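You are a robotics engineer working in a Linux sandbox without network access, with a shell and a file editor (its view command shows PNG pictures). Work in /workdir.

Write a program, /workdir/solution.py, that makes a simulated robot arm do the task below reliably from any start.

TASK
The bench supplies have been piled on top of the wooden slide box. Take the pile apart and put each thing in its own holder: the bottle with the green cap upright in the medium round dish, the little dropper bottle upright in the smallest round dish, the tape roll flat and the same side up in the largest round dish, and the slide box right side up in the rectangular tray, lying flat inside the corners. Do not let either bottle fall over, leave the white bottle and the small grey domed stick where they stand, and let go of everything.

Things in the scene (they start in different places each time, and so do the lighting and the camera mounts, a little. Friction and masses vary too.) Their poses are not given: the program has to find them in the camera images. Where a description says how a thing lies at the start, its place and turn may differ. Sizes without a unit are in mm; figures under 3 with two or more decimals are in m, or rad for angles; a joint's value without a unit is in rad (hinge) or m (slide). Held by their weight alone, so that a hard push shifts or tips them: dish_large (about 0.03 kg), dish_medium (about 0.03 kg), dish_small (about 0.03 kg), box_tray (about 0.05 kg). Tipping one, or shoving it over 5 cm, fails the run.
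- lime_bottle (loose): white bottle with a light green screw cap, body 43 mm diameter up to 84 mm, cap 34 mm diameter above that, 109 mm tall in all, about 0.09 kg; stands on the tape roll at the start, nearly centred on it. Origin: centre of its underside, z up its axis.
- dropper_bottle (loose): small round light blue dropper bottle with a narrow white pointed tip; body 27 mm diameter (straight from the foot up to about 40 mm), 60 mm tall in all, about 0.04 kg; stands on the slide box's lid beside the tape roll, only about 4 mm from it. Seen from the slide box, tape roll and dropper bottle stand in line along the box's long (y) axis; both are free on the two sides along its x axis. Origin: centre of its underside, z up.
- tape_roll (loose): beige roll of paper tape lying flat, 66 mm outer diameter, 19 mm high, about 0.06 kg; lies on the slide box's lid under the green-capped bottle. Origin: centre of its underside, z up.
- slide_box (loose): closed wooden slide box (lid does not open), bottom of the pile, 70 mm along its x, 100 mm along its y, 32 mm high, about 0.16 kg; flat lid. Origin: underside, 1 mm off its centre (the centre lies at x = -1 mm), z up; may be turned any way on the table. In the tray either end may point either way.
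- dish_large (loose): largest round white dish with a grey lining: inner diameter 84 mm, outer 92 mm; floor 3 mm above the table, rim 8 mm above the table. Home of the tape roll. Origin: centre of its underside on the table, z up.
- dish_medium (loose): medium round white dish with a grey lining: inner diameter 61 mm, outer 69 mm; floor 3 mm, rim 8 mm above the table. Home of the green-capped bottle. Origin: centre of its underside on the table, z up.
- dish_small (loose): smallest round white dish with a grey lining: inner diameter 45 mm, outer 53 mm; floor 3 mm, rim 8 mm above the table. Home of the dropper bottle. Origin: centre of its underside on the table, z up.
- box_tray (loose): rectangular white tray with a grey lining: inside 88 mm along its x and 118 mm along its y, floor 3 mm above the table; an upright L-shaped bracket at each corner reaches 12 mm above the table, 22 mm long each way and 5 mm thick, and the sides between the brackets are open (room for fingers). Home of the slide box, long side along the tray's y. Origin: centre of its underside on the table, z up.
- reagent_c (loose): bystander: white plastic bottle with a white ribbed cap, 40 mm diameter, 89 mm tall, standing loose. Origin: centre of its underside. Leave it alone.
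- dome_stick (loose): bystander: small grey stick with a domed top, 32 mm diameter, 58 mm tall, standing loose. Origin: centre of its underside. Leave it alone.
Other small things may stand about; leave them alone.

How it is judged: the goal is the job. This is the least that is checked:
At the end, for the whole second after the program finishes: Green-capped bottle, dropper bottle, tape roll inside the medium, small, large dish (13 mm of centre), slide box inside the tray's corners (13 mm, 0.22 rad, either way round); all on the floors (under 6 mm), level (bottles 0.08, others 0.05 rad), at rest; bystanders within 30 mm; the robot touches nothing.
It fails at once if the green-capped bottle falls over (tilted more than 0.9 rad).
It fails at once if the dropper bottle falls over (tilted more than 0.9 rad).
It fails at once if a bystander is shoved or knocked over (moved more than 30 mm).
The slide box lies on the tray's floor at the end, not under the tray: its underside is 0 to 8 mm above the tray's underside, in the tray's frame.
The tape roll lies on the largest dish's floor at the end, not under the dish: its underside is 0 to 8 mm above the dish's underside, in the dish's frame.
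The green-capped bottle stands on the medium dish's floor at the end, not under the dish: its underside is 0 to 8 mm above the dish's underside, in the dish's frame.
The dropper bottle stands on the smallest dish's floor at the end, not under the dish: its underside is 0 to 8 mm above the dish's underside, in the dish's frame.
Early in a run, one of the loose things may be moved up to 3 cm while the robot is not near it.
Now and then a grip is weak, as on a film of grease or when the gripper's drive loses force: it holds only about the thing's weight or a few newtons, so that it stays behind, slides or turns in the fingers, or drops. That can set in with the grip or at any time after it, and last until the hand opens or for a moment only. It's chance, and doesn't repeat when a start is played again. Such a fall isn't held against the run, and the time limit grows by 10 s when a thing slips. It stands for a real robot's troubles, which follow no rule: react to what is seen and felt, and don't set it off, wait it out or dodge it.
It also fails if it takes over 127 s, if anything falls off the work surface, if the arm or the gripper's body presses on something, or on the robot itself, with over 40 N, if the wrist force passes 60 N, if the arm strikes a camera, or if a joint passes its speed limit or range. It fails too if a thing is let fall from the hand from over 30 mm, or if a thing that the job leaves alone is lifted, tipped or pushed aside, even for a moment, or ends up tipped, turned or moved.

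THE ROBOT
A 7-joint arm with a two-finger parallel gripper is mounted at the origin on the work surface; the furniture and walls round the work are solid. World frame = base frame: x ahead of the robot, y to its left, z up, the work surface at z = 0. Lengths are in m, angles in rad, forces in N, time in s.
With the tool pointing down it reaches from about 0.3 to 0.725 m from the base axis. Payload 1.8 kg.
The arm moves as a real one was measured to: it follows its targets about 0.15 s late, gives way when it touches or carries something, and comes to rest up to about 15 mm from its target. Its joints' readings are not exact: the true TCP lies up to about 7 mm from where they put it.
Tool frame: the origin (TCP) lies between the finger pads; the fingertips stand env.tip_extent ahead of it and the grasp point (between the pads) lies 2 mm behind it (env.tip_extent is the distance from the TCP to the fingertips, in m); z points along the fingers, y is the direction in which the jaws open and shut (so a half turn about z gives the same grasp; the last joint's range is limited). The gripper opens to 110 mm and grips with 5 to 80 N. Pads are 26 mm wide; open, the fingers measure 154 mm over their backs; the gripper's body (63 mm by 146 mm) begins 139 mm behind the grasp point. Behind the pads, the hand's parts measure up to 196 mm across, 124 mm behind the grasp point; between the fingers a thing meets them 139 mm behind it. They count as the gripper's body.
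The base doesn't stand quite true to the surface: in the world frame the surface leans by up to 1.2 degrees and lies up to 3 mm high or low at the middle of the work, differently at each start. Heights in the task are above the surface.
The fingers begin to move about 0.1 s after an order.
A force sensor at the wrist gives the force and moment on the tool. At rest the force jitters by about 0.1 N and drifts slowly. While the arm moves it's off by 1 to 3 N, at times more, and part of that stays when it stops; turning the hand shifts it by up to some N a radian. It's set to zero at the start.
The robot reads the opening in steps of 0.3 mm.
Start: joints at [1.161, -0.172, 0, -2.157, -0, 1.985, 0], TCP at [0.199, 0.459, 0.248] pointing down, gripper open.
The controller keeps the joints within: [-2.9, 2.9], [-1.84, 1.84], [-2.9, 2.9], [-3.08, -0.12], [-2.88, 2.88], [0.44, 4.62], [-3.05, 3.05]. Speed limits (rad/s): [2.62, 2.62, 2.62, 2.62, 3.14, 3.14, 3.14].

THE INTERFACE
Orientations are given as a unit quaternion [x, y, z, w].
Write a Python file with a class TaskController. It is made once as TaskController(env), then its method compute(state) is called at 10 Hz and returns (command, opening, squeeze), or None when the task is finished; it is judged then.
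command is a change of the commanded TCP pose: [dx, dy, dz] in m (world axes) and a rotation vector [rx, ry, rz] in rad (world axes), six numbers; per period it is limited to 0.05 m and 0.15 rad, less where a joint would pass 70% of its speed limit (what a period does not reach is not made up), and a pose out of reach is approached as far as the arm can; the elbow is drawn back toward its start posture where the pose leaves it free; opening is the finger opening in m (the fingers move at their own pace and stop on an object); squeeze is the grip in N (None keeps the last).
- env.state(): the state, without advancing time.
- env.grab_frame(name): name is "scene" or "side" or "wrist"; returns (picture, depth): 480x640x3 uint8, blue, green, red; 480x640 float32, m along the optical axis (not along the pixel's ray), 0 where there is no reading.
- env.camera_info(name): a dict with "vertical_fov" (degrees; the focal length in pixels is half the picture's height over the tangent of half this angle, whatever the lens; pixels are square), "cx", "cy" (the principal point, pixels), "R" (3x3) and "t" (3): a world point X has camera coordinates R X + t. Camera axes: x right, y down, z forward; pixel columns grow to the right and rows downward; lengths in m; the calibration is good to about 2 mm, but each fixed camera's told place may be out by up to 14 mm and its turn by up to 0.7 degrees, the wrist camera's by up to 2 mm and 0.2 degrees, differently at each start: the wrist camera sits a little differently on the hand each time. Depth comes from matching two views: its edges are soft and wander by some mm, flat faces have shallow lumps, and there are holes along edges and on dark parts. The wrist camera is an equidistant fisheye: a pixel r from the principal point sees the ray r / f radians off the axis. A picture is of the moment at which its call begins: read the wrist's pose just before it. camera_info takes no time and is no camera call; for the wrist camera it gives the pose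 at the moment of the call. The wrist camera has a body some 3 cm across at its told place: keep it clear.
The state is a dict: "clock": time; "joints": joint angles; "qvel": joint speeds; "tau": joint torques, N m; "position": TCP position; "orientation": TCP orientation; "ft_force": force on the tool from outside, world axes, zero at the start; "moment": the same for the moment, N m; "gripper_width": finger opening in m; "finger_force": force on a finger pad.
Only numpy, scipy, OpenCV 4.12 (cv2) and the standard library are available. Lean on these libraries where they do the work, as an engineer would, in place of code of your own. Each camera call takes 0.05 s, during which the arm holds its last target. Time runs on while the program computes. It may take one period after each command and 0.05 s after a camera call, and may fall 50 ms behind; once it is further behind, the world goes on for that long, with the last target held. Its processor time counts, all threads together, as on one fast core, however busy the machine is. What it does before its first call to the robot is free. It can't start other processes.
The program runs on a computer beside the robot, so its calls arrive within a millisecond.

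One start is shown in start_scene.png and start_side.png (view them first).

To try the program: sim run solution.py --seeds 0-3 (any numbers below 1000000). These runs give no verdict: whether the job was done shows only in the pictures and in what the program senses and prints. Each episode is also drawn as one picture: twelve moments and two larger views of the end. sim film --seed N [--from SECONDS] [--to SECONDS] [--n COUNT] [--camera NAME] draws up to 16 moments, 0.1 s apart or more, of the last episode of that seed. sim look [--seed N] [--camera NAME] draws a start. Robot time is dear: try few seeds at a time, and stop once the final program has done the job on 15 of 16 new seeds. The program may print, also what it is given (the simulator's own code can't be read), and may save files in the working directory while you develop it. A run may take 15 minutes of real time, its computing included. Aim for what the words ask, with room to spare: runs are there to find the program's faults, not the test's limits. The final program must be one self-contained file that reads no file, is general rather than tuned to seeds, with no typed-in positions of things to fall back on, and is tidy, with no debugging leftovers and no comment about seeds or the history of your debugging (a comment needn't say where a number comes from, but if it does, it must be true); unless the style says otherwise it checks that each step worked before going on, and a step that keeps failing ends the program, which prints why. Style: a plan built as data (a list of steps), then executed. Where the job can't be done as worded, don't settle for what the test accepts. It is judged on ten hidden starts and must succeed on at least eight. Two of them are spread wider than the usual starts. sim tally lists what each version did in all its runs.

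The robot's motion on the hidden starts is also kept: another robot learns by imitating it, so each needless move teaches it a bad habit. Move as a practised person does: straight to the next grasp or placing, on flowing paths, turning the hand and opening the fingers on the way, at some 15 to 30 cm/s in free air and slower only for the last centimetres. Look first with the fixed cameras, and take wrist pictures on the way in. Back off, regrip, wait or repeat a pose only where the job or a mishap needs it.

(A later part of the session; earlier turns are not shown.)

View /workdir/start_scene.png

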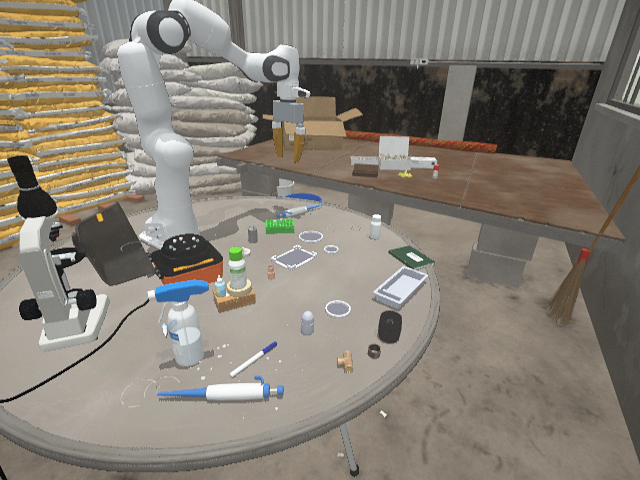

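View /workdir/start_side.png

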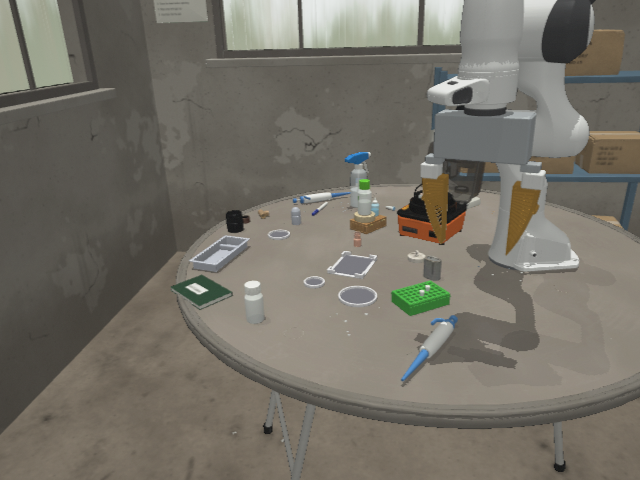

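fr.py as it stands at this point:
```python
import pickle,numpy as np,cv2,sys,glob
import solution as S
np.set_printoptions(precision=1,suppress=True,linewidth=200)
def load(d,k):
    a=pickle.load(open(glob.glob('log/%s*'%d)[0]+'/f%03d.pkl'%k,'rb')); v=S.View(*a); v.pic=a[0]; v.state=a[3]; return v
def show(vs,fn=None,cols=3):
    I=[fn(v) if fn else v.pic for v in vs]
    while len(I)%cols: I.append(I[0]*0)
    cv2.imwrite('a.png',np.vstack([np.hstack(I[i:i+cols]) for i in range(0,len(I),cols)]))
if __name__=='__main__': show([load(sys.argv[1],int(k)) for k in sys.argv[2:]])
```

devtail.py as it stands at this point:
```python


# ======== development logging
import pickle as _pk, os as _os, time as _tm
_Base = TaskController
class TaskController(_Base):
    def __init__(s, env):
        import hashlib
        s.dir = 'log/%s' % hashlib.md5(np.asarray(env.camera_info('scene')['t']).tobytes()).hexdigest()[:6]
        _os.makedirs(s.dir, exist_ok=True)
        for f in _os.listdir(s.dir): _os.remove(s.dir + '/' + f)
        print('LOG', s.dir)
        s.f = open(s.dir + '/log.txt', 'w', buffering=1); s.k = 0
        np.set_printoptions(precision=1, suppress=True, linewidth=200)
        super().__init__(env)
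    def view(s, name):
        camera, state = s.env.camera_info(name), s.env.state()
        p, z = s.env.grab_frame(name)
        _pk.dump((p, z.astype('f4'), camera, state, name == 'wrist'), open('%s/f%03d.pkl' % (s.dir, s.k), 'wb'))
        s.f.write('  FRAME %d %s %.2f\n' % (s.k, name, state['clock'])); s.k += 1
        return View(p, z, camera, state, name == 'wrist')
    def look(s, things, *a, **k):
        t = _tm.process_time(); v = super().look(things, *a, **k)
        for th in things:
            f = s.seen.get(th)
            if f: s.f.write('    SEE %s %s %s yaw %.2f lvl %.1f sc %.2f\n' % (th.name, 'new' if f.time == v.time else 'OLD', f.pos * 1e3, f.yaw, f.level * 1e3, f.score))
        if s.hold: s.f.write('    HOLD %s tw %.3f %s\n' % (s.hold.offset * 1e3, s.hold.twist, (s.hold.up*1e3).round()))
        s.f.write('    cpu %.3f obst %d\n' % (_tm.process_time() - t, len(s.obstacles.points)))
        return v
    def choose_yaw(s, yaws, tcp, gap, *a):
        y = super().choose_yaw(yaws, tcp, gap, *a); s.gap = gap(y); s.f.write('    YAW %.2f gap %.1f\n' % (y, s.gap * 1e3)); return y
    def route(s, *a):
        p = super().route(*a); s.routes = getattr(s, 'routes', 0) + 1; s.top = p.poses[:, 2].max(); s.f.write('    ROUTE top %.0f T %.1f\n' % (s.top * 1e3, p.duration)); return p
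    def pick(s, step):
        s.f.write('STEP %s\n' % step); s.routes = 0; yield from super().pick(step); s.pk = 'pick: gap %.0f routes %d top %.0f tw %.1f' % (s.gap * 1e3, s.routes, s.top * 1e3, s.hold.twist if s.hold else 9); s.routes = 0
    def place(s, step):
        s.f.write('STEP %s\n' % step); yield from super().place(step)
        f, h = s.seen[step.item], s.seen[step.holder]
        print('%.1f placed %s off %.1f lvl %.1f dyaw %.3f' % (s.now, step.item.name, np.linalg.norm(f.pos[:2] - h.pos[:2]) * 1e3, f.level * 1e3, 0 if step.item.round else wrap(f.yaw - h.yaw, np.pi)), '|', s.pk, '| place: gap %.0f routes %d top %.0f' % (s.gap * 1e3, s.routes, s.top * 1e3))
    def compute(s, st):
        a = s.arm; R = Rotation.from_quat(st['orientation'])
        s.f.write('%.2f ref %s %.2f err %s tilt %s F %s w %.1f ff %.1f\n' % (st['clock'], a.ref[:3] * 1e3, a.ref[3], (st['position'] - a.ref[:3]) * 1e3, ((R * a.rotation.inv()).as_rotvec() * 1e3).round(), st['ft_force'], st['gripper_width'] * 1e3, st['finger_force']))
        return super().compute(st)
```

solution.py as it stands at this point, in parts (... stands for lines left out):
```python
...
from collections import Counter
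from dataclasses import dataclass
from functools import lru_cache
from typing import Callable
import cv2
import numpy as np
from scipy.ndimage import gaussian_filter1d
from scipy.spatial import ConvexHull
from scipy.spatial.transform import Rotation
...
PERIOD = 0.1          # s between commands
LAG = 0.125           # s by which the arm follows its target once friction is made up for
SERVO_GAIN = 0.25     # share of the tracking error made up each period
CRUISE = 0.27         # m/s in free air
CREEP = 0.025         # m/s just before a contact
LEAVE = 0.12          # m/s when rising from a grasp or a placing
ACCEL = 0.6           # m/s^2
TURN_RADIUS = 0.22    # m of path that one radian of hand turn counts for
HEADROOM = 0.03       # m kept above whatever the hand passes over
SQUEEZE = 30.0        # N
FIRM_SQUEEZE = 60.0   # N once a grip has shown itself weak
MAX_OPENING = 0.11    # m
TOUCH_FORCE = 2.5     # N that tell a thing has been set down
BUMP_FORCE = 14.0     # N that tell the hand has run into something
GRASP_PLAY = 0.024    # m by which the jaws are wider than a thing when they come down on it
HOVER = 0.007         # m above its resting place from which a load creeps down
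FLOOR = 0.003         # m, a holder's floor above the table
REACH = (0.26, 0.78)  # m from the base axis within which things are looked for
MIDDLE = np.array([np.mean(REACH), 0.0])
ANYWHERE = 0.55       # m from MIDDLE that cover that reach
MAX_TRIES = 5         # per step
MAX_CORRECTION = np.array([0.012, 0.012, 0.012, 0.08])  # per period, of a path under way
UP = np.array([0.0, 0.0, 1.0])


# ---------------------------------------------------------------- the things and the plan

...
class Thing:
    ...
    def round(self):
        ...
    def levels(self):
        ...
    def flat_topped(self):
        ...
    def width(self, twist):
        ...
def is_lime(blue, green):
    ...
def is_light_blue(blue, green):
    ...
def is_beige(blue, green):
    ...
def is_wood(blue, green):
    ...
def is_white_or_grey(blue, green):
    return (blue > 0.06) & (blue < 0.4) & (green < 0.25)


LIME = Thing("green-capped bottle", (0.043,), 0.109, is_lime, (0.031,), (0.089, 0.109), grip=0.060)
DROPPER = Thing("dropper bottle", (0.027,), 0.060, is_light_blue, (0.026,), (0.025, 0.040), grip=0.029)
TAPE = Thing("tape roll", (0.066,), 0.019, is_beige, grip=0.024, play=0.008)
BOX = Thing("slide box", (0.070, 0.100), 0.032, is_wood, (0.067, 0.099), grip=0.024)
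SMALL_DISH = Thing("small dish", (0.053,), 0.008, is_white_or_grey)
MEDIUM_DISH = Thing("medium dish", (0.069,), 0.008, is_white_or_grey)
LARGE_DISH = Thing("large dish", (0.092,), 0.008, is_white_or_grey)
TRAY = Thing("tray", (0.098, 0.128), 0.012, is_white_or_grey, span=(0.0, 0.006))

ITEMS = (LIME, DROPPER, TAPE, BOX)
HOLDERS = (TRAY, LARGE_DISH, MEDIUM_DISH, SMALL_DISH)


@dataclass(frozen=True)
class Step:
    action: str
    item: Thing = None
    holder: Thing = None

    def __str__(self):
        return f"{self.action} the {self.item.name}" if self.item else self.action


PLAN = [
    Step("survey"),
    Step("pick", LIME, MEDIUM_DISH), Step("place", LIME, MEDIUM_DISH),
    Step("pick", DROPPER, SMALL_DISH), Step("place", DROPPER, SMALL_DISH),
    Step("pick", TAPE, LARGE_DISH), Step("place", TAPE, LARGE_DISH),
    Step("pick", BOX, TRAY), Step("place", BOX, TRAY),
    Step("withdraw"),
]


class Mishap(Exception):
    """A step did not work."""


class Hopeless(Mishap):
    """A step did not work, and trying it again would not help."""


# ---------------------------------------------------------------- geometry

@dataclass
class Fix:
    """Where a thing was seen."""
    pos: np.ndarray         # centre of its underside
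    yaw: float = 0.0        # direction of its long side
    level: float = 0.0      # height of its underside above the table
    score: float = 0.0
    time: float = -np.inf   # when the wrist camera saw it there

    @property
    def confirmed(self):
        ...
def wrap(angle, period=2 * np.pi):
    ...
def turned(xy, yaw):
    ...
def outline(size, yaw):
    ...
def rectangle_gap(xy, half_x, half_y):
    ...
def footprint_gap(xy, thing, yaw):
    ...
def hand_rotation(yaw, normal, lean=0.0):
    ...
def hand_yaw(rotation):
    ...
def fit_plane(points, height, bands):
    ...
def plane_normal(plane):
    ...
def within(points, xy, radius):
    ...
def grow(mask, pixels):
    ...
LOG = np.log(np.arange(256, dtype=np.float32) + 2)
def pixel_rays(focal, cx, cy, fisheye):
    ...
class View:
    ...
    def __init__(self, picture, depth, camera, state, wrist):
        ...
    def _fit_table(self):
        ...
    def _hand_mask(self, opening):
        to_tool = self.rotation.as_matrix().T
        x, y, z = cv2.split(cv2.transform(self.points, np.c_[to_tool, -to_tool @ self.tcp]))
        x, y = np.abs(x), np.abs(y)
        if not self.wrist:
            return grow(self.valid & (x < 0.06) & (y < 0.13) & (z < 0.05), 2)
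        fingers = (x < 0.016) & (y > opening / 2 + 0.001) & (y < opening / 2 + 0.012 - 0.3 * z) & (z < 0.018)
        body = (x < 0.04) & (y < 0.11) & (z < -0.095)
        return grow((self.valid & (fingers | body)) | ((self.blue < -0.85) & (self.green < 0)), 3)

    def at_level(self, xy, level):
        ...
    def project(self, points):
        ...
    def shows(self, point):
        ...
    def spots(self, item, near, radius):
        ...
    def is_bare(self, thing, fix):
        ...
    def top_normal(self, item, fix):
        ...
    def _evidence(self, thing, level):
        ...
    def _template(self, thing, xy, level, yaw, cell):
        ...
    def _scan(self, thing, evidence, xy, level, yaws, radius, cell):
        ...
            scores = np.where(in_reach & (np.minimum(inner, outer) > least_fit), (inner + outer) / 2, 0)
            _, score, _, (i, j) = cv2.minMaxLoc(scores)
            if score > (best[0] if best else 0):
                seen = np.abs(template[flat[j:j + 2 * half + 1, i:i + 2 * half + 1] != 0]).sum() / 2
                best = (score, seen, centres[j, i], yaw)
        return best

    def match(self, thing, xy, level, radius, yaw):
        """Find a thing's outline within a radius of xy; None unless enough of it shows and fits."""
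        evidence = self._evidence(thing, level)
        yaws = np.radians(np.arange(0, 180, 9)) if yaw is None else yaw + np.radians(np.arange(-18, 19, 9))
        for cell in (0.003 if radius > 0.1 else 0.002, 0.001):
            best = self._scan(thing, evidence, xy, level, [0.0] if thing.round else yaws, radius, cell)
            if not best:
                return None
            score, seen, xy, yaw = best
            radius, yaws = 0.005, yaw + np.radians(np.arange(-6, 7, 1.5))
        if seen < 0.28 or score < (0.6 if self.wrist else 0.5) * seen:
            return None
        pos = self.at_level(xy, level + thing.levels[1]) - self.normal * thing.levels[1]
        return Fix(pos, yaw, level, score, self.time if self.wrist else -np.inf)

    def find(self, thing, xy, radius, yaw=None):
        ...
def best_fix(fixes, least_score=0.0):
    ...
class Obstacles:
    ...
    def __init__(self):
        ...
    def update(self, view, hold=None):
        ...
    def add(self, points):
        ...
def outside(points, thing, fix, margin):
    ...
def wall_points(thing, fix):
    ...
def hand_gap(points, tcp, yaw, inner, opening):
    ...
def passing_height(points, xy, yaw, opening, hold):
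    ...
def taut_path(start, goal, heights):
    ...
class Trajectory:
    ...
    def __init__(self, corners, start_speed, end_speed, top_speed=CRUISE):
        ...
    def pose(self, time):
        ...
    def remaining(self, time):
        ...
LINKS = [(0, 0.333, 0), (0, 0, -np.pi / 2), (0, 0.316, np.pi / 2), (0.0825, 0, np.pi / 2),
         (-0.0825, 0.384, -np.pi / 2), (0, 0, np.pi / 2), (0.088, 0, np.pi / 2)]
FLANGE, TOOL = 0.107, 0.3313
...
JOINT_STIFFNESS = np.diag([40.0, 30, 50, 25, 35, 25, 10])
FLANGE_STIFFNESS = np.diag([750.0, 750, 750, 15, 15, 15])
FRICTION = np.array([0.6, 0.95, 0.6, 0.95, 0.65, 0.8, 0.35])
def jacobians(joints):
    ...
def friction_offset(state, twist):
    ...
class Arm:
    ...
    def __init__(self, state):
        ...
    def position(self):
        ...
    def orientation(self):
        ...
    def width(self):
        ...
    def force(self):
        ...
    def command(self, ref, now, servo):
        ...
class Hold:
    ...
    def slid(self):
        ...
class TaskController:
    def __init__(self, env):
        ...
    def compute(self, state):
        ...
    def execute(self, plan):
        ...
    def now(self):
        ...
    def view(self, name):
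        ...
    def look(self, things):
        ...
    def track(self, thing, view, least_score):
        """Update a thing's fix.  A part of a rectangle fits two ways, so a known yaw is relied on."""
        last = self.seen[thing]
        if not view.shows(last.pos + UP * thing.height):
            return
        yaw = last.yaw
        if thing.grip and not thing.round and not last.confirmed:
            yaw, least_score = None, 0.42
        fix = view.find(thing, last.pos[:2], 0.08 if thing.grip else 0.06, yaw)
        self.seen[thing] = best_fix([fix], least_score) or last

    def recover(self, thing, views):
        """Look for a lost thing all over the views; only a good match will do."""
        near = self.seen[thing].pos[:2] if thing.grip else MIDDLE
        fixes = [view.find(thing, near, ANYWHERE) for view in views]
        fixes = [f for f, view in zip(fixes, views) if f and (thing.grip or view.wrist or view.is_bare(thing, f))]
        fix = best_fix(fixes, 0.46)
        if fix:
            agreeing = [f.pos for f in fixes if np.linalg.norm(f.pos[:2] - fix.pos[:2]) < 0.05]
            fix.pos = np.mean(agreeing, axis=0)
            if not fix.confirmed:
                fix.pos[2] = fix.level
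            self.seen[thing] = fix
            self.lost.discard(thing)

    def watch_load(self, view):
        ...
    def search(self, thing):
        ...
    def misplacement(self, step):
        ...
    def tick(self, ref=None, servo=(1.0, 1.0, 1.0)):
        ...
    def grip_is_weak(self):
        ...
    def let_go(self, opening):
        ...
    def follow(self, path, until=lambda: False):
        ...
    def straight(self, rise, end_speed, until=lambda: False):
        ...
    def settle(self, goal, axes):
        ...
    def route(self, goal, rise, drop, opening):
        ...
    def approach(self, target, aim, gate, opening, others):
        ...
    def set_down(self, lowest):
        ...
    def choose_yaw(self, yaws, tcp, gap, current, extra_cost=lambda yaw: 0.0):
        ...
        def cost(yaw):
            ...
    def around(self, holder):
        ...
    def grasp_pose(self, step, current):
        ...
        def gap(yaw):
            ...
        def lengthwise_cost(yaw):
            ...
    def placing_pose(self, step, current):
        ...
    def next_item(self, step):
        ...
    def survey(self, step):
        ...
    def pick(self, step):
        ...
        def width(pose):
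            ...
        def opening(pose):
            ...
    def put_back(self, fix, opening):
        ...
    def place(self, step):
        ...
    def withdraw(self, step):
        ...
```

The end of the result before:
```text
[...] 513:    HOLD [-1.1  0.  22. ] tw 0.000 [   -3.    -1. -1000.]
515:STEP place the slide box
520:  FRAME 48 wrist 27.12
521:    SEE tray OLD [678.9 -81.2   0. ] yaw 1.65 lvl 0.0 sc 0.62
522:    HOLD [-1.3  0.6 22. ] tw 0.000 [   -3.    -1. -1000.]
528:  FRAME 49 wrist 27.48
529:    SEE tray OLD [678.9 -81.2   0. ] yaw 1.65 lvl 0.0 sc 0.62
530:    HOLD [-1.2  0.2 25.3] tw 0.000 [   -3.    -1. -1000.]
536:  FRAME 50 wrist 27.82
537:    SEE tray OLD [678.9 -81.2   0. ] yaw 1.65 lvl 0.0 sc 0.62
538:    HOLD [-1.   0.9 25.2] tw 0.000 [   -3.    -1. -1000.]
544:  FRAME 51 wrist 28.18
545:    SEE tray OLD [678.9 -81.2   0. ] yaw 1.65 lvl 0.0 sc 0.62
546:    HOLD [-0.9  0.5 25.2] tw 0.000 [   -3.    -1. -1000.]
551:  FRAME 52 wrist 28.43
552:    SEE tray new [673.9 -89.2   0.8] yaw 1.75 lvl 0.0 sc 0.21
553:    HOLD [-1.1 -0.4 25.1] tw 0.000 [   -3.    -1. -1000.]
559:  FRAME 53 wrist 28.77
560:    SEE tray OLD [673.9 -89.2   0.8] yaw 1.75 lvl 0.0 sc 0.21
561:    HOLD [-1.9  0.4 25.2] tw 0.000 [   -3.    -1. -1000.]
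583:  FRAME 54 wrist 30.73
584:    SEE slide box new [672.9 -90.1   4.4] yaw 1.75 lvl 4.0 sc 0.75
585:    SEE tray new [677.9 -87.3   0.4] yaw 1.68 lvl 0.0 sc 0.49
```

```bash
cd /workdir && python3 fr.py 6d2b9e 49 50 51 52 53 54; sed -n 515,585p log/6d2b9e/log.txt | cut -c1-130
```

View /workdir/a.png

```text
STEP place the slide box
    YAW 1.65 gap 29.0
    ROUTE top 96 T 2.2
27.02 ref [517.7 241.   78.6] 1.78 err [  1.5   8.7 -16.3] tilt [ 2. -8.  7.] F [0.2 1.8 0.3] w 68.2 ff 30.0
27.12 ref [524.3 227.8  85.3] 1.77 err [ -5.1  18.3 -10.1] tilt [ 1. -8.  9.] F [ 1.2  2.4 -0.4] w 68.2 ff 30.0
  FRAME 48 wrist 27.12
    SEE tray OLD [678.9 -81.2   0. ] yaw 1.65 lvl 0.0 sc 0.62
    HOLD [-1.3  0.6 22. ] tw 0.000 [   -3.    -1. -1000.]
    cpu 0.048 obst 14925
    YAW 1.65 gap 29.0
27.27 ref [534.  208.   87.6] 1.76 err [-9.4 20.4 -0. ] tilt [-3. -6.  9.] F [-1.3  1.5  0.2] w 69.1 ff 13.5
27.38 ref [546.  183.9  88.9] 1.75 err [-16.1  30.    1.1] tilt [-5. -5. 13.] F [-1.   3.4 -1.2] w 66.6 ff 60.0
27.48 ref [558.2 159.5  90.1] 1.74 err [-19.7  33.1   0.3] tilt [-6. -3. 14.] F [-0.2  1.3 -2.4] w 66.6 ff 60.0
  FRAME 49 wrist 27.48
    SEE tray OLD [678.9 -81.2   0. ] yaw 1.65 lvl 0.0 sc 0.62
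    HOLD [-1.2  0.2 25.3] tw 0.000 [   -3.    -1. -1000.]
    cpu 0.044 obst 14931
    YAW 1.65 gap 29.5
27.62 ref [570.6 135.1  93.4] 1.74 err [-14.1  18.6  -2.4] tilt [-5. -2.  7.] F [ 0.5 -1.5 -1.8] w 66.6 ff 60.0
27.73 ref [583.  110.7  95.4] 1.73 err [-17.4  25.2  -3.9] tilt [-4. -1.  9.] F [-0.1  1.3 -2.4] w 66.6 ff 60.0
27.82 ref [595.2  86.3  96.9] 1.72 err [-19.5  30.8  -3.1] tilt [-2. -1. 12.] F [ 0.1  2.  -0.6] w 66.6 ff 60.0
  FRAME 50 wrist 27.82
    SEE tray OLD [678.9 -81.2   0. ] yaw 1.65 lvl 0.0 sc 0.62
    HOLD [-1.   0.9 25.2] tw 0.000 [   -3.    -1. -1000.]
    cpu 0.058 obst 14955
    YAW 1.65 gap 29.5
27.98 ref [607.1  61.8  98.2] 1.71 err [-14.1  20.   -0.2] tilt [ 0. -3.  8.] F [ 0.4 -2.2  0.2] w 66.6 ff 60.0
28.07 ref [619.2  37.4  98.9] 1.70 err [-18.   26.4   0. ] tilt [ 1. -1. 11.] F [ 0.3 -0.9 -1.6] w 66.6 ff 60.0
28.18 ref [631.4  12.9  98.5] 1.69 err [-20.6  31.1   1.2] tilt [ 1. -1. 13.] F [-0.1  1.5 -1.8] w 66.6 ff 60.0
  FRAME 51 wrist 28.18
    SEE tray OLD [678.9 -81.2   0. ] yaw 1.65 lvl 0.0 sc 0.62
    HOLD [-0.9  0.5 25.2] tw 0.000 [   -3.    -1. -1000.]
    cpu 0.055 obst 15039
    YAW 1.65 gap 29.5
28.32 ref [643.9 -11.5  97.7] 1.68 err [-16.4  20.    2.5] tilt [ 1. -2.  9.] F [ 0.9 -1.7 -0.5] w 66.6 ff 60.0
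28.43 ref [656.2 -35.8  96.8] 1.67 err [-20.1  26.6   2. ] tilt [ 2. -1. 12.] F [-0.6  1.  -2.1] w 66.6 ff 60.0
  FRAME 52 wrist 28.43
    SEE tray new [673.9 -89.2   0.8] yaw 1.75 lvl 0.0 sc 0.21
    HOLD [-1.1 -0.4 25.1] tw 0.000 [   -3.    -1. -1000.]
    cpu 0.099 obst 15097
    YAW 1.75 gap 36.4
28.57 ref [663.9 -60.9  95.5] 1.72 err [-12.6  23.2   1.6] tilt [  1.  -1. -53.] F [ 1.5 -0.7 -1. ] w 66.6 ff 60.0
28.68 ref [670.  -76.9  90.4] 1.74 err [-11.2  21.6   4.8] tilt [ -1.   1. -51.] F [ 0.2  0.3 -2. ] w 66.6 ff 60.0
28.77 ref [673.2 -84.8  79.2] 1.75 err [-7.9 11.5 13.3] tilt [ -0.   2. -32.] F [ 1.8  0.5 -2.2] w 66.6 ff 60.0
  FRAME 53 wrist 28.77
    SEE tray OLD [673.9 -89.2   0.8] yaw 1.75 lvl 0.0 sc 0.21
    HOLD [-1.9  0.4 25.2] tw 0.000 [   -3.    -1. -1000.]
    cpu 0.069 obst 15141
    YAW 1.75 gap 35.4
28.93 ref [673.5 -86.7  65.9] 1.75 err [-2.1 -3.9 14.5] tilt [  2.   6. -11.] F [ 1.2 -3.1 -0.3] w 66.6 ff 60.0
29.02 ref [673.4 -87.1  55.9] 1.75 err [-1.4 -3.9 12.9] tilt [ 4. 11. -2.] F [ 0.7 -0.4 -0.4] w 66.6 ff 60.0
29.12 ref [673.3 -87.2  48.5] 1.75 err [-0.3  0.4  8.3] tilt [ 6. 13.  6.] F [ 0.1  1.4 -1.3] w 66.6 ff 60.0
29.23 ref [673.3 -87.3  43. ] 1.75 err [1.3 3.2 3.9] tilt [ 6. 12.  9.] F [ 1.4  0.9 -1.8] w 66.6 ff 60.0
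29.32 ref [673.3 -87.3  39. ] 1.75 err [2.2 2.9 1.2] tilt [ 5.  9. 10.] F [ 1.2  0.6 -2.1] w 66.6 ff 60.0
29.43 ref [673.3 -87.3  36. ] 1.75 err [2.7 2.5 0.7] tilt [4. 5. 9.] F [ 1.1  0.7 -2. ] w 66.6 ff 60.0
29.52 ref [673.3 -87.3  36. ] 1.75 err [ 2.6  2.1 -1.1] tilt [3. 2. 9.] F [ 0.1  0.2 -1.7] w 66.6 ff 60.0
29.62 ref [673.3 -87.3  36. ] 1.75 err [ 2.7  1.6 -2. ] tilt [ 3. -0.  8.] F [ 0.5  0.4 -1.9] w 66.6 ff 60.0
29.73 ref [673.3 -87.3  36. ] 1.75 err [ 2.6  0.9 -1.8] tilt [ 2. -1.  7.] F [-0.1 -0.1 -1.4] w 66.6 ff 60.0
29.82 ref [673.3 -87.3  33.5] 1.75 err [2.2 0.1 1.5] tilt [ 2. -2.  7.] F [ 0.4 -0.1 -1. ] w 66.6 ff 60.0
29.93 ref [673.3 -87.3  31. ] 1.75 err [ 1.6 -0.4  3.5] tilt [ 2. -1.  5.] F [ 0.4  0.3 -1. ] w 66.6 ff 60.0
30.02 ref [673.2 -87.3  28.5] 1.75 err [ 0.5 -0.5  3.9] tilt [ 1. -1.  3.] F [ 0.2  0.5 -0.8] w 66.6 ff 60.0
30.12 ref [673.2 -87.3  26. ] 1.75 err [-0.7 -0.2  4. ] tilt [ 1. -1.  2.] F [-0.4  0.4  6.2] w 66.6 ff 60.0
30.23 ref [673.2 -87.3  29. ] 1.75 err [-0.7 -0.2  0.9] tilt [-1. -1.  1.] F [-0.3  0.6  4.2] w 66.6 ff 60.0
30.32 ref [673.2 -87.3  29. ] 1.75 err [-0.6 -0.2  1.1] tilt [-1. -1.  3.] F [ 0.2  0.6 -0.4] w 67.8 ff 30.0
30.43 ref [673.2 -87.3  29. ] 1.75 err [-0.7 -0.4  1.1] tilt [-1. -1.  4.] F [ 0.6  0.7 -0. ] w 82.6 ff 0.0
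30.52 ref [673.2 -87.3  32.8] 1.75 err [-0.8 -0.7 -2.8] tilt [-1. -1.  4.] F [ 0.6  0.5 -0.1] w 85.7 ff 0.0
30.62 ref [673.3 -87.2  43.6] 1.75 err [ -0.1  -0.8 -12.6] tilt [-2. -3.  4.] F [ 0.   0.1 -1.1] w 86.0 ff 0.0
30.73 ref [673.4 -87.2  59. ] 1.75 err [  2.1  -0.9 -22.1] tilt [-3. -7.  3.] F [ 0.3  0.5 -0.9] w 86.0 ff 0.0
  FRAME 54 wrist 30.73
    SEE slide box new [672.9 -90.1   4.4] yaw 1.75 lvl 4.0 sc 0.75
    SEE tray new [677.9 -87.3   0.4] yaw 1.68 lvl 0.0 sc 0.49
```

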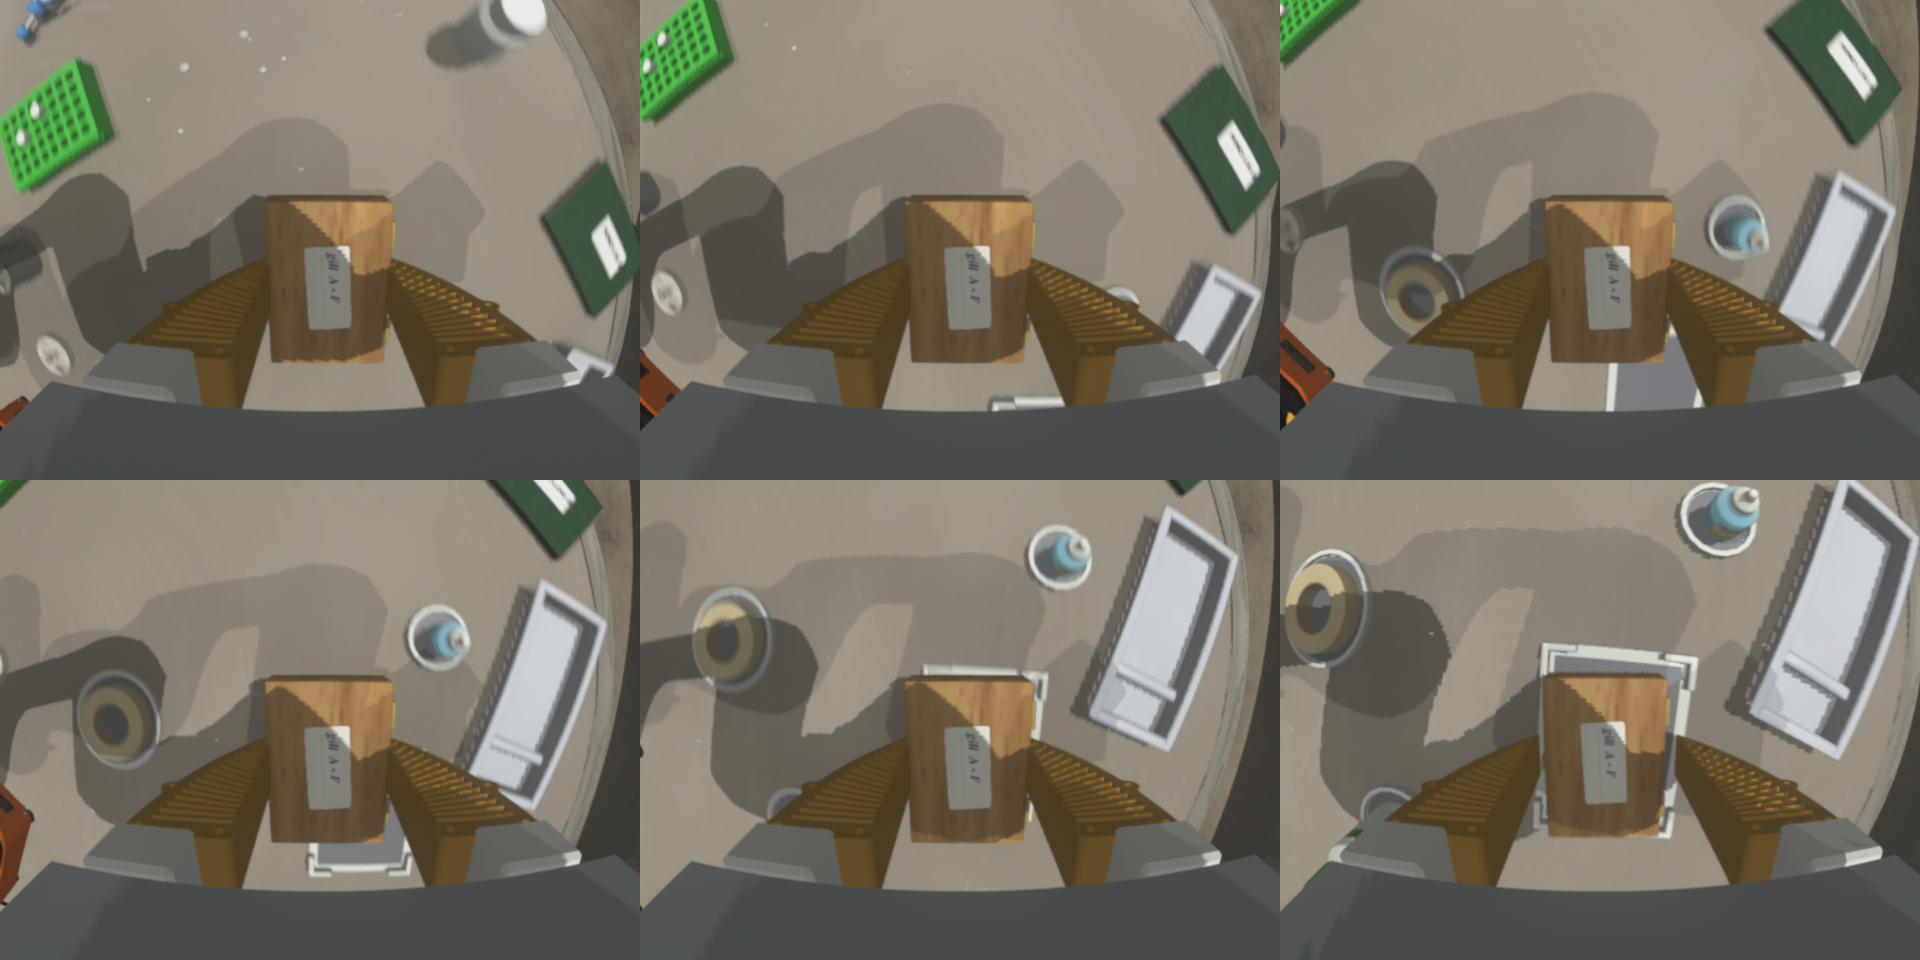

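```bash
cd /workdir && for d in log/*/; do echo $d; awk '/^STEP/{s=$2" "$NF} /SEE tray new/{print "   " s, $0}' $d/log.txt | sed 's/ *SEE tray new//' | tail -7; done; cat off.py
```

```text
log/0fc338/
   pick box [430.1 113.5  -1. ] yaw 2.34 lvl 0.0 sc 0.22
   place box [427.1 110.5  -0.7] yaw 2.34 lvl 0.0 sc 0.26
   place box [430.1 113.4  -0.7] yaw 2.34 lvl 0.0 sc 0.36
   place box [431.  114.4  -0.6] yaw 2.36 lvl 0.0 sc 0.29
   place box [429.  114.4  -0.7] yaw 2.34 lvl 0.0 sc 0.33
   place box [431.  114.4  -0.6] yaw 2.36 lvl 0.0 sc 0.52
log/155880/
log/25b31a/
   place box [491.7  23.5   1.4] yaw 1.34 lvl 0.0 sc 0.56
   place box [491.7  23.4   1.4] yaw 1.34 lvl 0.0 sc 0.64
   place box [492.7  23.4   1.4] yaw 1.34 lvl 0.0 sc 0.62
   place box [493.7  23.4   1.3] yaw 1.34 lvl 0.0 sc 0.54
   place box [492.7  24.4   1.2] yaw 1.36 lvl 0.0 sc 0.40
   place box [492.7  24.3   1.2] yaw 1.38 lvl 0.0 sc 0.33
   place box [493.7  25.3   1.3] yaw 1.38 lvl 0.0 sc 0.53
log/2e53c2/
   place [tray] [646.5 304.2  10.8] yaw 0.72 lvl 0.0 sc 0.73
   place [tray] [646.5 305.3  10.6] yaw 0.73 lvl 0.0 sc 0.72
   place [tray] [646.5 304.4  10.5] yaw 0.73 lvl 0.0 sc 0.48
   place [tray] [646.6 304.4  10.3] yaw 0.73 lvl 0.0 sc 0.36
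   place [tray] [645.6 304.5  10.1] yaw 0.73 lvl 0.0 sc 0.54
log/408189/
   pick box [ 448.5 -197.7   -2.1] yaw 1.73 lvl 0.0 sc 0.42
   place box [ 445.6 -197.7   -2. ] yaw 1.69 lvl 0.0 sc 0.36
   place box [ 448.7 -197.6   -1.9] yaw 1.75 lvl 0.0 sc 0.42
   place box [ 447.8 -197.5   -2.3] yaw 1.73 lvl 0.0 sc 0.36
   place box [ 447.8 -196.5   -2.6] yaw 1.75 lvl 0.0 sc 0.28
   place box [ 444.9 -196.4   -2.9] yaw 1.71 lvl 0.0 sc 0.30
   place box [ 446.  -196.3   -2.7] yaw 1.71 lvl 0.0 sc 0.53
log/48e9df/
   place box [ 664.2 -130.6    2.2] yaw 2.36 lvl 0.0 sc 0.28
   place box [ 663.3 -131.7    2.3] yaw 2.32 lvl 0.0 sc 0.39
   place box [ 660.4 -128.7    2.2] yaw 2.32 lvl 0.0 sc 0.38
   place box [ 660.5 -129.8    1.9] yaw 2.32 lvl 0.0 sc 0.36
   place box [ 661.6 -130.9    1.6] yaw 2.30 lvl 0.0 sc 0.36
   place box [ 660.7 -130.     1.3] yaw 2.32 lvl 0.0 sc 0.37
   place box [ 660.8 -130.     1.3] yaw 2.32 lvl 0.0 sc 0.53
log/51a4f0/
   pick box [571.5 256.1   4.4] yaw 1.43 lvl 0.0 sc 0.70
   pick box [571.6 256.1   4.4] yaw 1.45 lvl 0.0 sc 0.83
   pick box [571.7 255.    4.5] yaw 1.45 lvl 0.0 sc 0.60
   place box [571.8 255.    4.4] yaw 1.45 lvl 0.0 sc 0.65
   place box [571.9 254.9   4.4] yaw 1.45 lvl 0.0 sc 0.63
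   place box [572.  254.9   4.3] yaw 1.45 lvl 0.0 sc 0.35
   place box [572.1 254.8   4.1] yaw 1.45 lvl 0.0 sc 0.54
log/58a04a/
   pick box] [519.9 139.6   4.8] yaw 2.30 lvl 0.0 sc 0.82
   pick box] [519.8 139.6   4.9] yaw 2.30 lvl 0.0 sc 0.90
   pick box] [520.7 140.6   4.9] yaw 2.30 lvl 0.0 sc 0.78
   pick box] [520.7 139.6   5. ] yaw 2.30 lvl 0.0 sc 0.70
   pick box] [520.6 138.6   4.9] yaw 2.30 lvl 0.0 sc 0.50
   place [tray] [520.6 140.6   4.9] yaw 2.30 lvl 0.0 sc 0.31
   place [tray] [521.5 140.6   5.1] yaw 2.32 lvl 0.0 sc 0.52
log/5ead55/
   place box [ 381.4 -221.4    1.2] yaw 2.69 lvl 0.0 sc 0.30
   place box [ 382.3 -220.3    1.4] yaw 2.69 lvl 0.0 sc 0.35
   place box [ 382.3 -220.3    1.5] yaw 2.69 lvl 0.0 sc 0.39
   place box [ 382.2 -220.2    1.5] yaw 2.69 lvl 0.0 sc 0.34
   place box [ 381.2 -221.2    1.6] yaw 2.71 lvl 0.0 sc 0.54
log/6d2b9e/
   pick box [678.9 -85.2  -0. ] yaw 1.65 lvl 0.0 sc 0.74
   pick box [678.9 -81.2   0. ] yaw 1.65 lvl 0.0 sc 0.62
   place box [673.9 -89.2   0.8] yaw 1.75 lvl 0.0 sc 0.21
   place box [677.9 -87.3   0.4] yaw 1.68 lvl 0.0 sc 0.49
log/7057fc/
   pick box [556.  146.2   2.4] yaw 2.36 lvl 0.0 sc 0.84
   pick box [556.1 146.2   2.3] yaw 2.37 lvl 0.0 sc 0.79
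   place box [556.2 147.1   2.4] yaw 2.36 lvl 0.0 sc 0.79
   place box [556.3 146.    2.3] yaw 2.37 lvl 0.0 sc 0.68
   place box [556.4 145.9   2.3] yaw 2.37 lvl 0.0 sc 0.40
   place box [556.5 145.9   2.2] yaw 2.37 lvl 0.0 sc 0.39
   place box [556.6 146.8   2.3] yaw 2.36 lvl 0.0 sc 0.53
log/a20951/
   place box [627.9 -21.4   1.3] yaw 2.30 lvl 0.0 sc 0.70
   place box [628.8 -21.4   1.3] yaw 2.30 lvl 0.0 sc 0.78
   place box [628.8 -21.5   1.3] yaw 2.30 lvl 0.0 sc 0.81
   place box [627.8 -21.6   1.4] yaw 2.30 lvl 0.0 sc 0.47
   place box [627.8 -21.7   1.5] yaw 2.30 lvl 0.0 sc 0.38
   place box [626.7 -21.7   1.6] yaw 2.32 lvl 0.0 sc 0.35
   place box [626.7 -20.8   1.6] yaw 2.30 lvl 0.0 sc 0.52
log/c4d5e7/
   place [tray] [675.3 -71.7  -2.3] yaw 2.46 lvl 0.0 sc 0.77
   place [tray] [675.3 -71.6  -2.6] yaw 2.46 lvl 0.0 sc 0.86
   place [tray] [674.4 -72.5  -2.7] yaw 2.46 lvl 0.0 sc 0.88
   place [tray] [675.5 -73.4  -2.6] yaw 2.46 lvl 0.0 sc 0.69
   place [tray] [673.5 -73.3  -2.8] yaw 2.46 lvl 0.0 sc 0.42
   place [tray] [672.5 -73.3  -2.6] yaw 2.46 lvl 0.0 sc 0.35
   place [tray] [672.6 -73.2  -2.4] yaw 2.46 lvl 0.0 sc 0.53
log/d356a9/
   place [tray] [ 684.9 -109.9    4.9] yaw 2.81 lvl 0.0 sc 0.27
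   place [tray] [ 687.  -110.8    4.2] yaw 2.74 lvl 0.0 sc 0.36
   place [tray] [ 687.2 -109.8    4. ] yaw 2.72 lvl 0.0 sc 0.41
   place [tray] [ 687.3 -109.8    3.9] yaw 2.72 lvl 0.0 sc 0.47
   place [tray] [ 687.5 -110.8    3.9] yaw 2.74 lvl 0.0 sc 0.45
   place [tray] [ 686.7 -111.8    3.8] yaw 2.76 lvl 0.0 sc 0.32
   place [tray] [ 686.8 -111.7    3.7] yaw 2.76 lvl 0.0 sc 0.55
log/f142c1/
   place [tray] [612.1 309.7   2.7] yaw 1.22 lvl 0.0 sc 0.87
   place [tray] [612.  309.7   2.5] yaw 1.22 lvl 0.0 sc 0.89
   place [tray] [612.  310.7   2.4] yaw 1.22 lvl 0.0 sc 0.84
   place [tray] [612.  310.7   2.2] yaw 1.24 lvl 0.0 sc 0.62
   place [tray] [610.9 310.6   2. ] yaw 1.22 lvl 0.0 sc 0.45
   place [tray] [610.9 310.6   2. ] yaw 1.22 lvl 0.0 sc 0.34
   place [tray] [611.9 310.6   2.1] yaw 1.22 lvl 0.0 sc 0.54
log/f14434/
   place box [567.3 252.4   0.9] yaw 2.08 lvl 0.0 sc 0.38
   place box [567.3 253.3   1.2] yaw 2.08 lvl 0.0 sc 0.56
log/fa1391/
   place [tray] [ 427.9 -169.9   -3.6] yaw 1.90 lvl 0.0 sc 0.80
   place [tray] [ 427.9 -169.9   -3.5] yaw 1.90 lvl 0.0 sc 0.82
   place [tray] [ 428.  -169.8   -3.5] yaw 1.90 lvl 0.0 sc 0.85
   place [tray] [ 428.  -169.7   -3.6] yaw 1.90 lvl 0.0 sc 0.71
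   place [tray] [ 428.1 -169.7   -3.8] yaw 1.90 lvl 0.0 sc 0.47
   place [tray] [ 427.1 -169.6   -3.8] yaw 1.92 lvl 0.0 sc 0.34
   place [tray] [ 428.2 -168.6   -3.6] yaw 1.92 lvl 0.0 sc 0.55
import pickle,numpy as np,time,sys,glob
import solution as S
from fr import load
np.set_printoptions(precision=0,suppress=True,linewidth=200)
for d in sorted(glob.glob('log/*')):
    t=time.time();V=[load(d[4:],k) for k in (0,1)];o=[]
    for h in S.HOLDERS:
        F=[v.find(h,S.MIDDLE,.55) for v in V]
        o.append('/'.join('%.2f'%f.score+('' if v.is_bare(h,f) else 'X') if f else '----' for f,v in zip(F,V))+('!' if all(F) and np.linalg.norm(F[0].pos[:2]-F[1].pos[:2])>.05 else ' '))
    print(d,*o,[[round(l,3) for c,l in v.spots(S.LIME,S.MIDDLE,.55)] for v in V],round(time.time()-t,2))
```

```bash
cd /workdir && cp solution.py sol_v1.py && python3 - <<'E'
s=open('solution.py').read()
s=s.replace('''    time: float = -np.inf   # when the wrist camera saw it there
''','''    time: float = -np.inf   # when the wrist camera saw it there
    sure_yaw: bool = False  # whether yaw comes from a clear wrist view
''')
s=s.replace('''    def match(self, thing, xy, level, radius, yaw):
        """Find a thing's outline within a radius of xy; None unless enough of it shows and fits."""
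        evidence = self._evidence(thing, level)
        yaws = np.radians(np.arange(0, 180, 9)) if yaw is None else yaw + np.radians(np.arange(-18, 19, 9))
''','''    def match(self, thing, xy, level, radius, yaw, keep_yaw=False):
        """Find a thing's outline within a radius of xy; None unless enough of it shows and fits."""
        evidence = self._evidence(thing, level)
        yaws = np.radians(np.arange(0, 180, 9)) if yaw is None else yaw + np.radians(np.arange(-18, 19, 9))
''')
s=s.replace('''            best = self._scan(thing, evidence, xy, level, [0.0] if thing.round else yaws, radius, cell)
''','''            yaws = [0.0] if thing.round else [yaw] if keep_yaw else yaws
            best = self._scan(thing, evidence, xy, level, yaws, radius, cell)
''')
s=s.replace('''        return Fix(pos, yaw, level, score, self.time if self.wrist else -np.inf)
''','''        if not self.wrist:
            return Fix(pos, yaw, level, score)
        return Fix(pos, yaw, level, score, self.time, keep_yaw or score > CLEAR_SCORE)
''')
s=s.replace('''        self.seen[thing] = best_fix([fix], least_score) or last
''','''        fix = best_fix([fix], least_score)
        if fix and not thing.round and last.sure_yaw and not fix.sure_yaw:
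            fix = view.match(thing, fix.pos[:2], fix.level, 0.012, last.yaw, keep_yaw=True) or fix
        self.seen[thing] = fix or last
''')
s=s.replace('''MAX_TRIES = 5 ''','''CLEAR_SCORE = 0.46    # of a match in which enough of the outline fits to be relied on by itself
MAX_TRIES = 5 ''')
s=s.replace("fix = best_fix(fixes, 0.46)","fix = best_fix(fixes, CLEAR_SCORE)")
s=s.replace('''"""Update a thing's fix.  A part of a rectangle fits two ways, so a known yaw is relied on."""''','''"""Update a thing's fix.  A part of a rectangle tells its yaw poorly, so a known yaw is relied on."""''')
open('solution.py','w').write(s)
E
cat > off2.py <<'E'
import numpy as np,glob,re,pickle
import solution as S, sol_v1 as O
for d in sorted(glob.glob('log/*')):
    L=open(d+'/log.txt').read()
    fr=[int(k) for k in re.findall(r'FRAME (\d+) wrist',L)]
    m=re.findall(r'SEE tray new \[(.*?)\] yaw (\S+)',L)
    if not m: continue
    tp=np.array(m[-1][0].split(),float)/1e3; ty=float(m[-1][1])
    box=int(re.findall(r'FRAME (\d+)',L[L.index('the slide box' if 'pick the slide box' in L else 'slide box'):])[0]) if 0 else None
    i=[x.start() for x in re.finditer(r'STEP pick.*slide box',L)][0]; k0=int(re.search(r'FRAME (\d+)',L[i:]).group(1))
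    out=[]
    for M in (O,S):
        V=lambda k:M.View(*pickle.load(open('%s/f%03d.pkl'%(d,k),'rb')))
        c=M.TaskController.__new__(M.TaskController); c.seen={};c.lost={M.TRAY}
        c.recover(M.TRAY,[V(0),V(1)])
        f0=c.seen[M.TRAY]
        for k in fr[:-1]:
            if k<k0 and k%2: continue
            c.track(M.TRAY,V(k),0.0 if k>=k0 else .55)
        f=c.seen[M.TRAY]
        out.append('%.1f mm %.3f'%(np.linalg.norm(f.pos[:2]-tp[:2])*1e3,M.wrap(f.yaw-ty,np.pi)))
    print(d,'fixed yaw err %.3f'%M.wrap(f0.yaw-ty,np.pi),out,f.sure_yaw)
E
python3 off2.py
```

```text
log/0fc338 fixed yaw err -0.004 ['2.9 mm -0.030', '2.9 mm -0.030'] False
log/25b31a fixed yaw err -0.019 ['1.5 mm -0.019', '1.7 mm -0.045'] True
log/2e53c2 fixed yaw err 0.003 ['1.5 mm 0.003', '1.6 mm 0.003'] True
log/408189 fixed yaw err 0.018 ['1.9 mm -0.008', '1.9 mm -0.008'] False
log/48e9df fixed yaw err 0.010 ['0.4 mm -0.016', '1.1 mm -0.016'] True
log/51a4f0 fixed yaw err 0.016 ['1.0 mm 0.016', '0.5 mm -0.010'] True
log/58a04a fixed yaw err 0.010 ['1.2 mm -0.016', '1.2 mm -0.016'] True
log/5ead55 fixed yaw err -0.013 ['1.6 mm -0.013', '1.6 mm -0.013'] False
log/6d2b9e fixed yaw err -0.031 ['4.2 mm 0.074', '1.5 mm -0.031'] True
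log/7057fc fixed yaw err 0.022 ['0.3 mm -0.004', '0.6 mm -0.004'] True
log/a20951 fixed yaw err 0.004 ['1.8 mm 0.004', '1.9 mm 0.004'] True
log/c4d5e7 fixed yaw err 0.027 ['0.7 mm 0.001', '0.6 mm 0.001'] True
log/d356a9 fixed yaw err -0.011 ['1.8 mm 0.015', '0.7 mm -0.011'] True
log/f142c1 fixed yaw err 0.010 ['0.8 mm 0.010', '0.9 mm 0.010'] True
log/f14434 fixed yaw err -0.012 ['1.1 mm 0.014', '1.1 mm 0.014'] True
log/fa1391 fixed yaw err -0.009 ['0.4 mm -0.009', '0.4 mm -0.009'] True
```

```bash
cd /workdir && python3 - <<'E'
s=open('solution.py').read()
s=s.replace('''    sure_yaw: bool = False  # whether yaw comes from a clear wrist view
''','')
s=s.replace('''        if not self.wrist:
            return Fix(pos, yaw, level, score)
        return Fix(pos, yaw, level, score, self.time, keep_yaw or score > CLEAR_SCORE)
''','''        return Fix(pos, yaw, level, score, self.time if self.wrist else -np.inf)
''')
s=s.replace('''        if fix and not thing.round and last.sure_yaw and not fix.sure_yaw:
            fix = view.match(thing, fix.pos[:2], fix.level, 0.012, last.yaw, keep_yaw=True) or fix
''','''        if fix and not thing.round and yaw is not None and fix.score < CLEAR_SCORE:
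            unturned = view.match(thing, fix.pos[:2], fix.level, 0.012, yaw, keep_yaw=True)
            fix = best_fix([unturned], 0.8 * fix.score) or fix
''')
open('solution.py','w').write(s)
E
sed -i 's/,f.sure_yaw)/)/' off2.py; python3 off2.py; awk 'length>120' solution.py
```

```text
log/0fc338 fixed yaw err -0.004 ['2.9 mm -0.030', '2.9 mm -0.004']
log/25b31a fixed yaw err -0.019 ['1.5 mm -0.019', '1.7 mm -0.045']
log/2e53c2 fixed yaw err 0.003 ['1.5 mm 0.003', '1.6 mm 0.003']
log/408189 fixed yaw err 0.018 ['1.9 mm -0.008', '0.8 mm 0.018']
log/48e9df fixed yaw err 0.010 ['0.4 mm -0.016', '1.1 mm -0.016']
log/51a4f0 fixed yaw err 0.016 ['1.0 mm 0.016', '0.5 mm -0.010']
log/58a04a fixed yaw err 0.010 ['1.2 mm -0.016', '1.2 mm -0.016']
log/5ead55 fixed yaw err -0.013 ['1.6 mm -0.013', '1.5 mm -0.013']
log/6d2b9e fixed yaw err -0.031 ['4.2 mm 0.074', '1.5 mm -0.031']
log/7057fc fixed yaw err 0.022 ['0.3 mm -0.004', '0.6 mm -0.004']
log/a20951 fixed yaw err 0.004 ['1.8 mm 0.004', '1.9 mm 0.004']
log/c4d5e7 fixed yaw err 0.027 ['0.7 mm 0.001', '0.6 mm 0.001']
log/d356a9 fixed yaw err -0.011 ['1.8 mm 0.015', '0.7 mm -0.011']
log/f142c1 fixed yaw err 0.010 ['0.8 mm 0.010', '0.9 mm 0.010']
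log/f14434 fixed yaw err -0.012 ['1.1 mm 0.014', '1.1 mm 0.014']
log/fa1391 fixed yaw err -0.009 ['0.4 mm -0.009', '0.4 mm -0.009']
```

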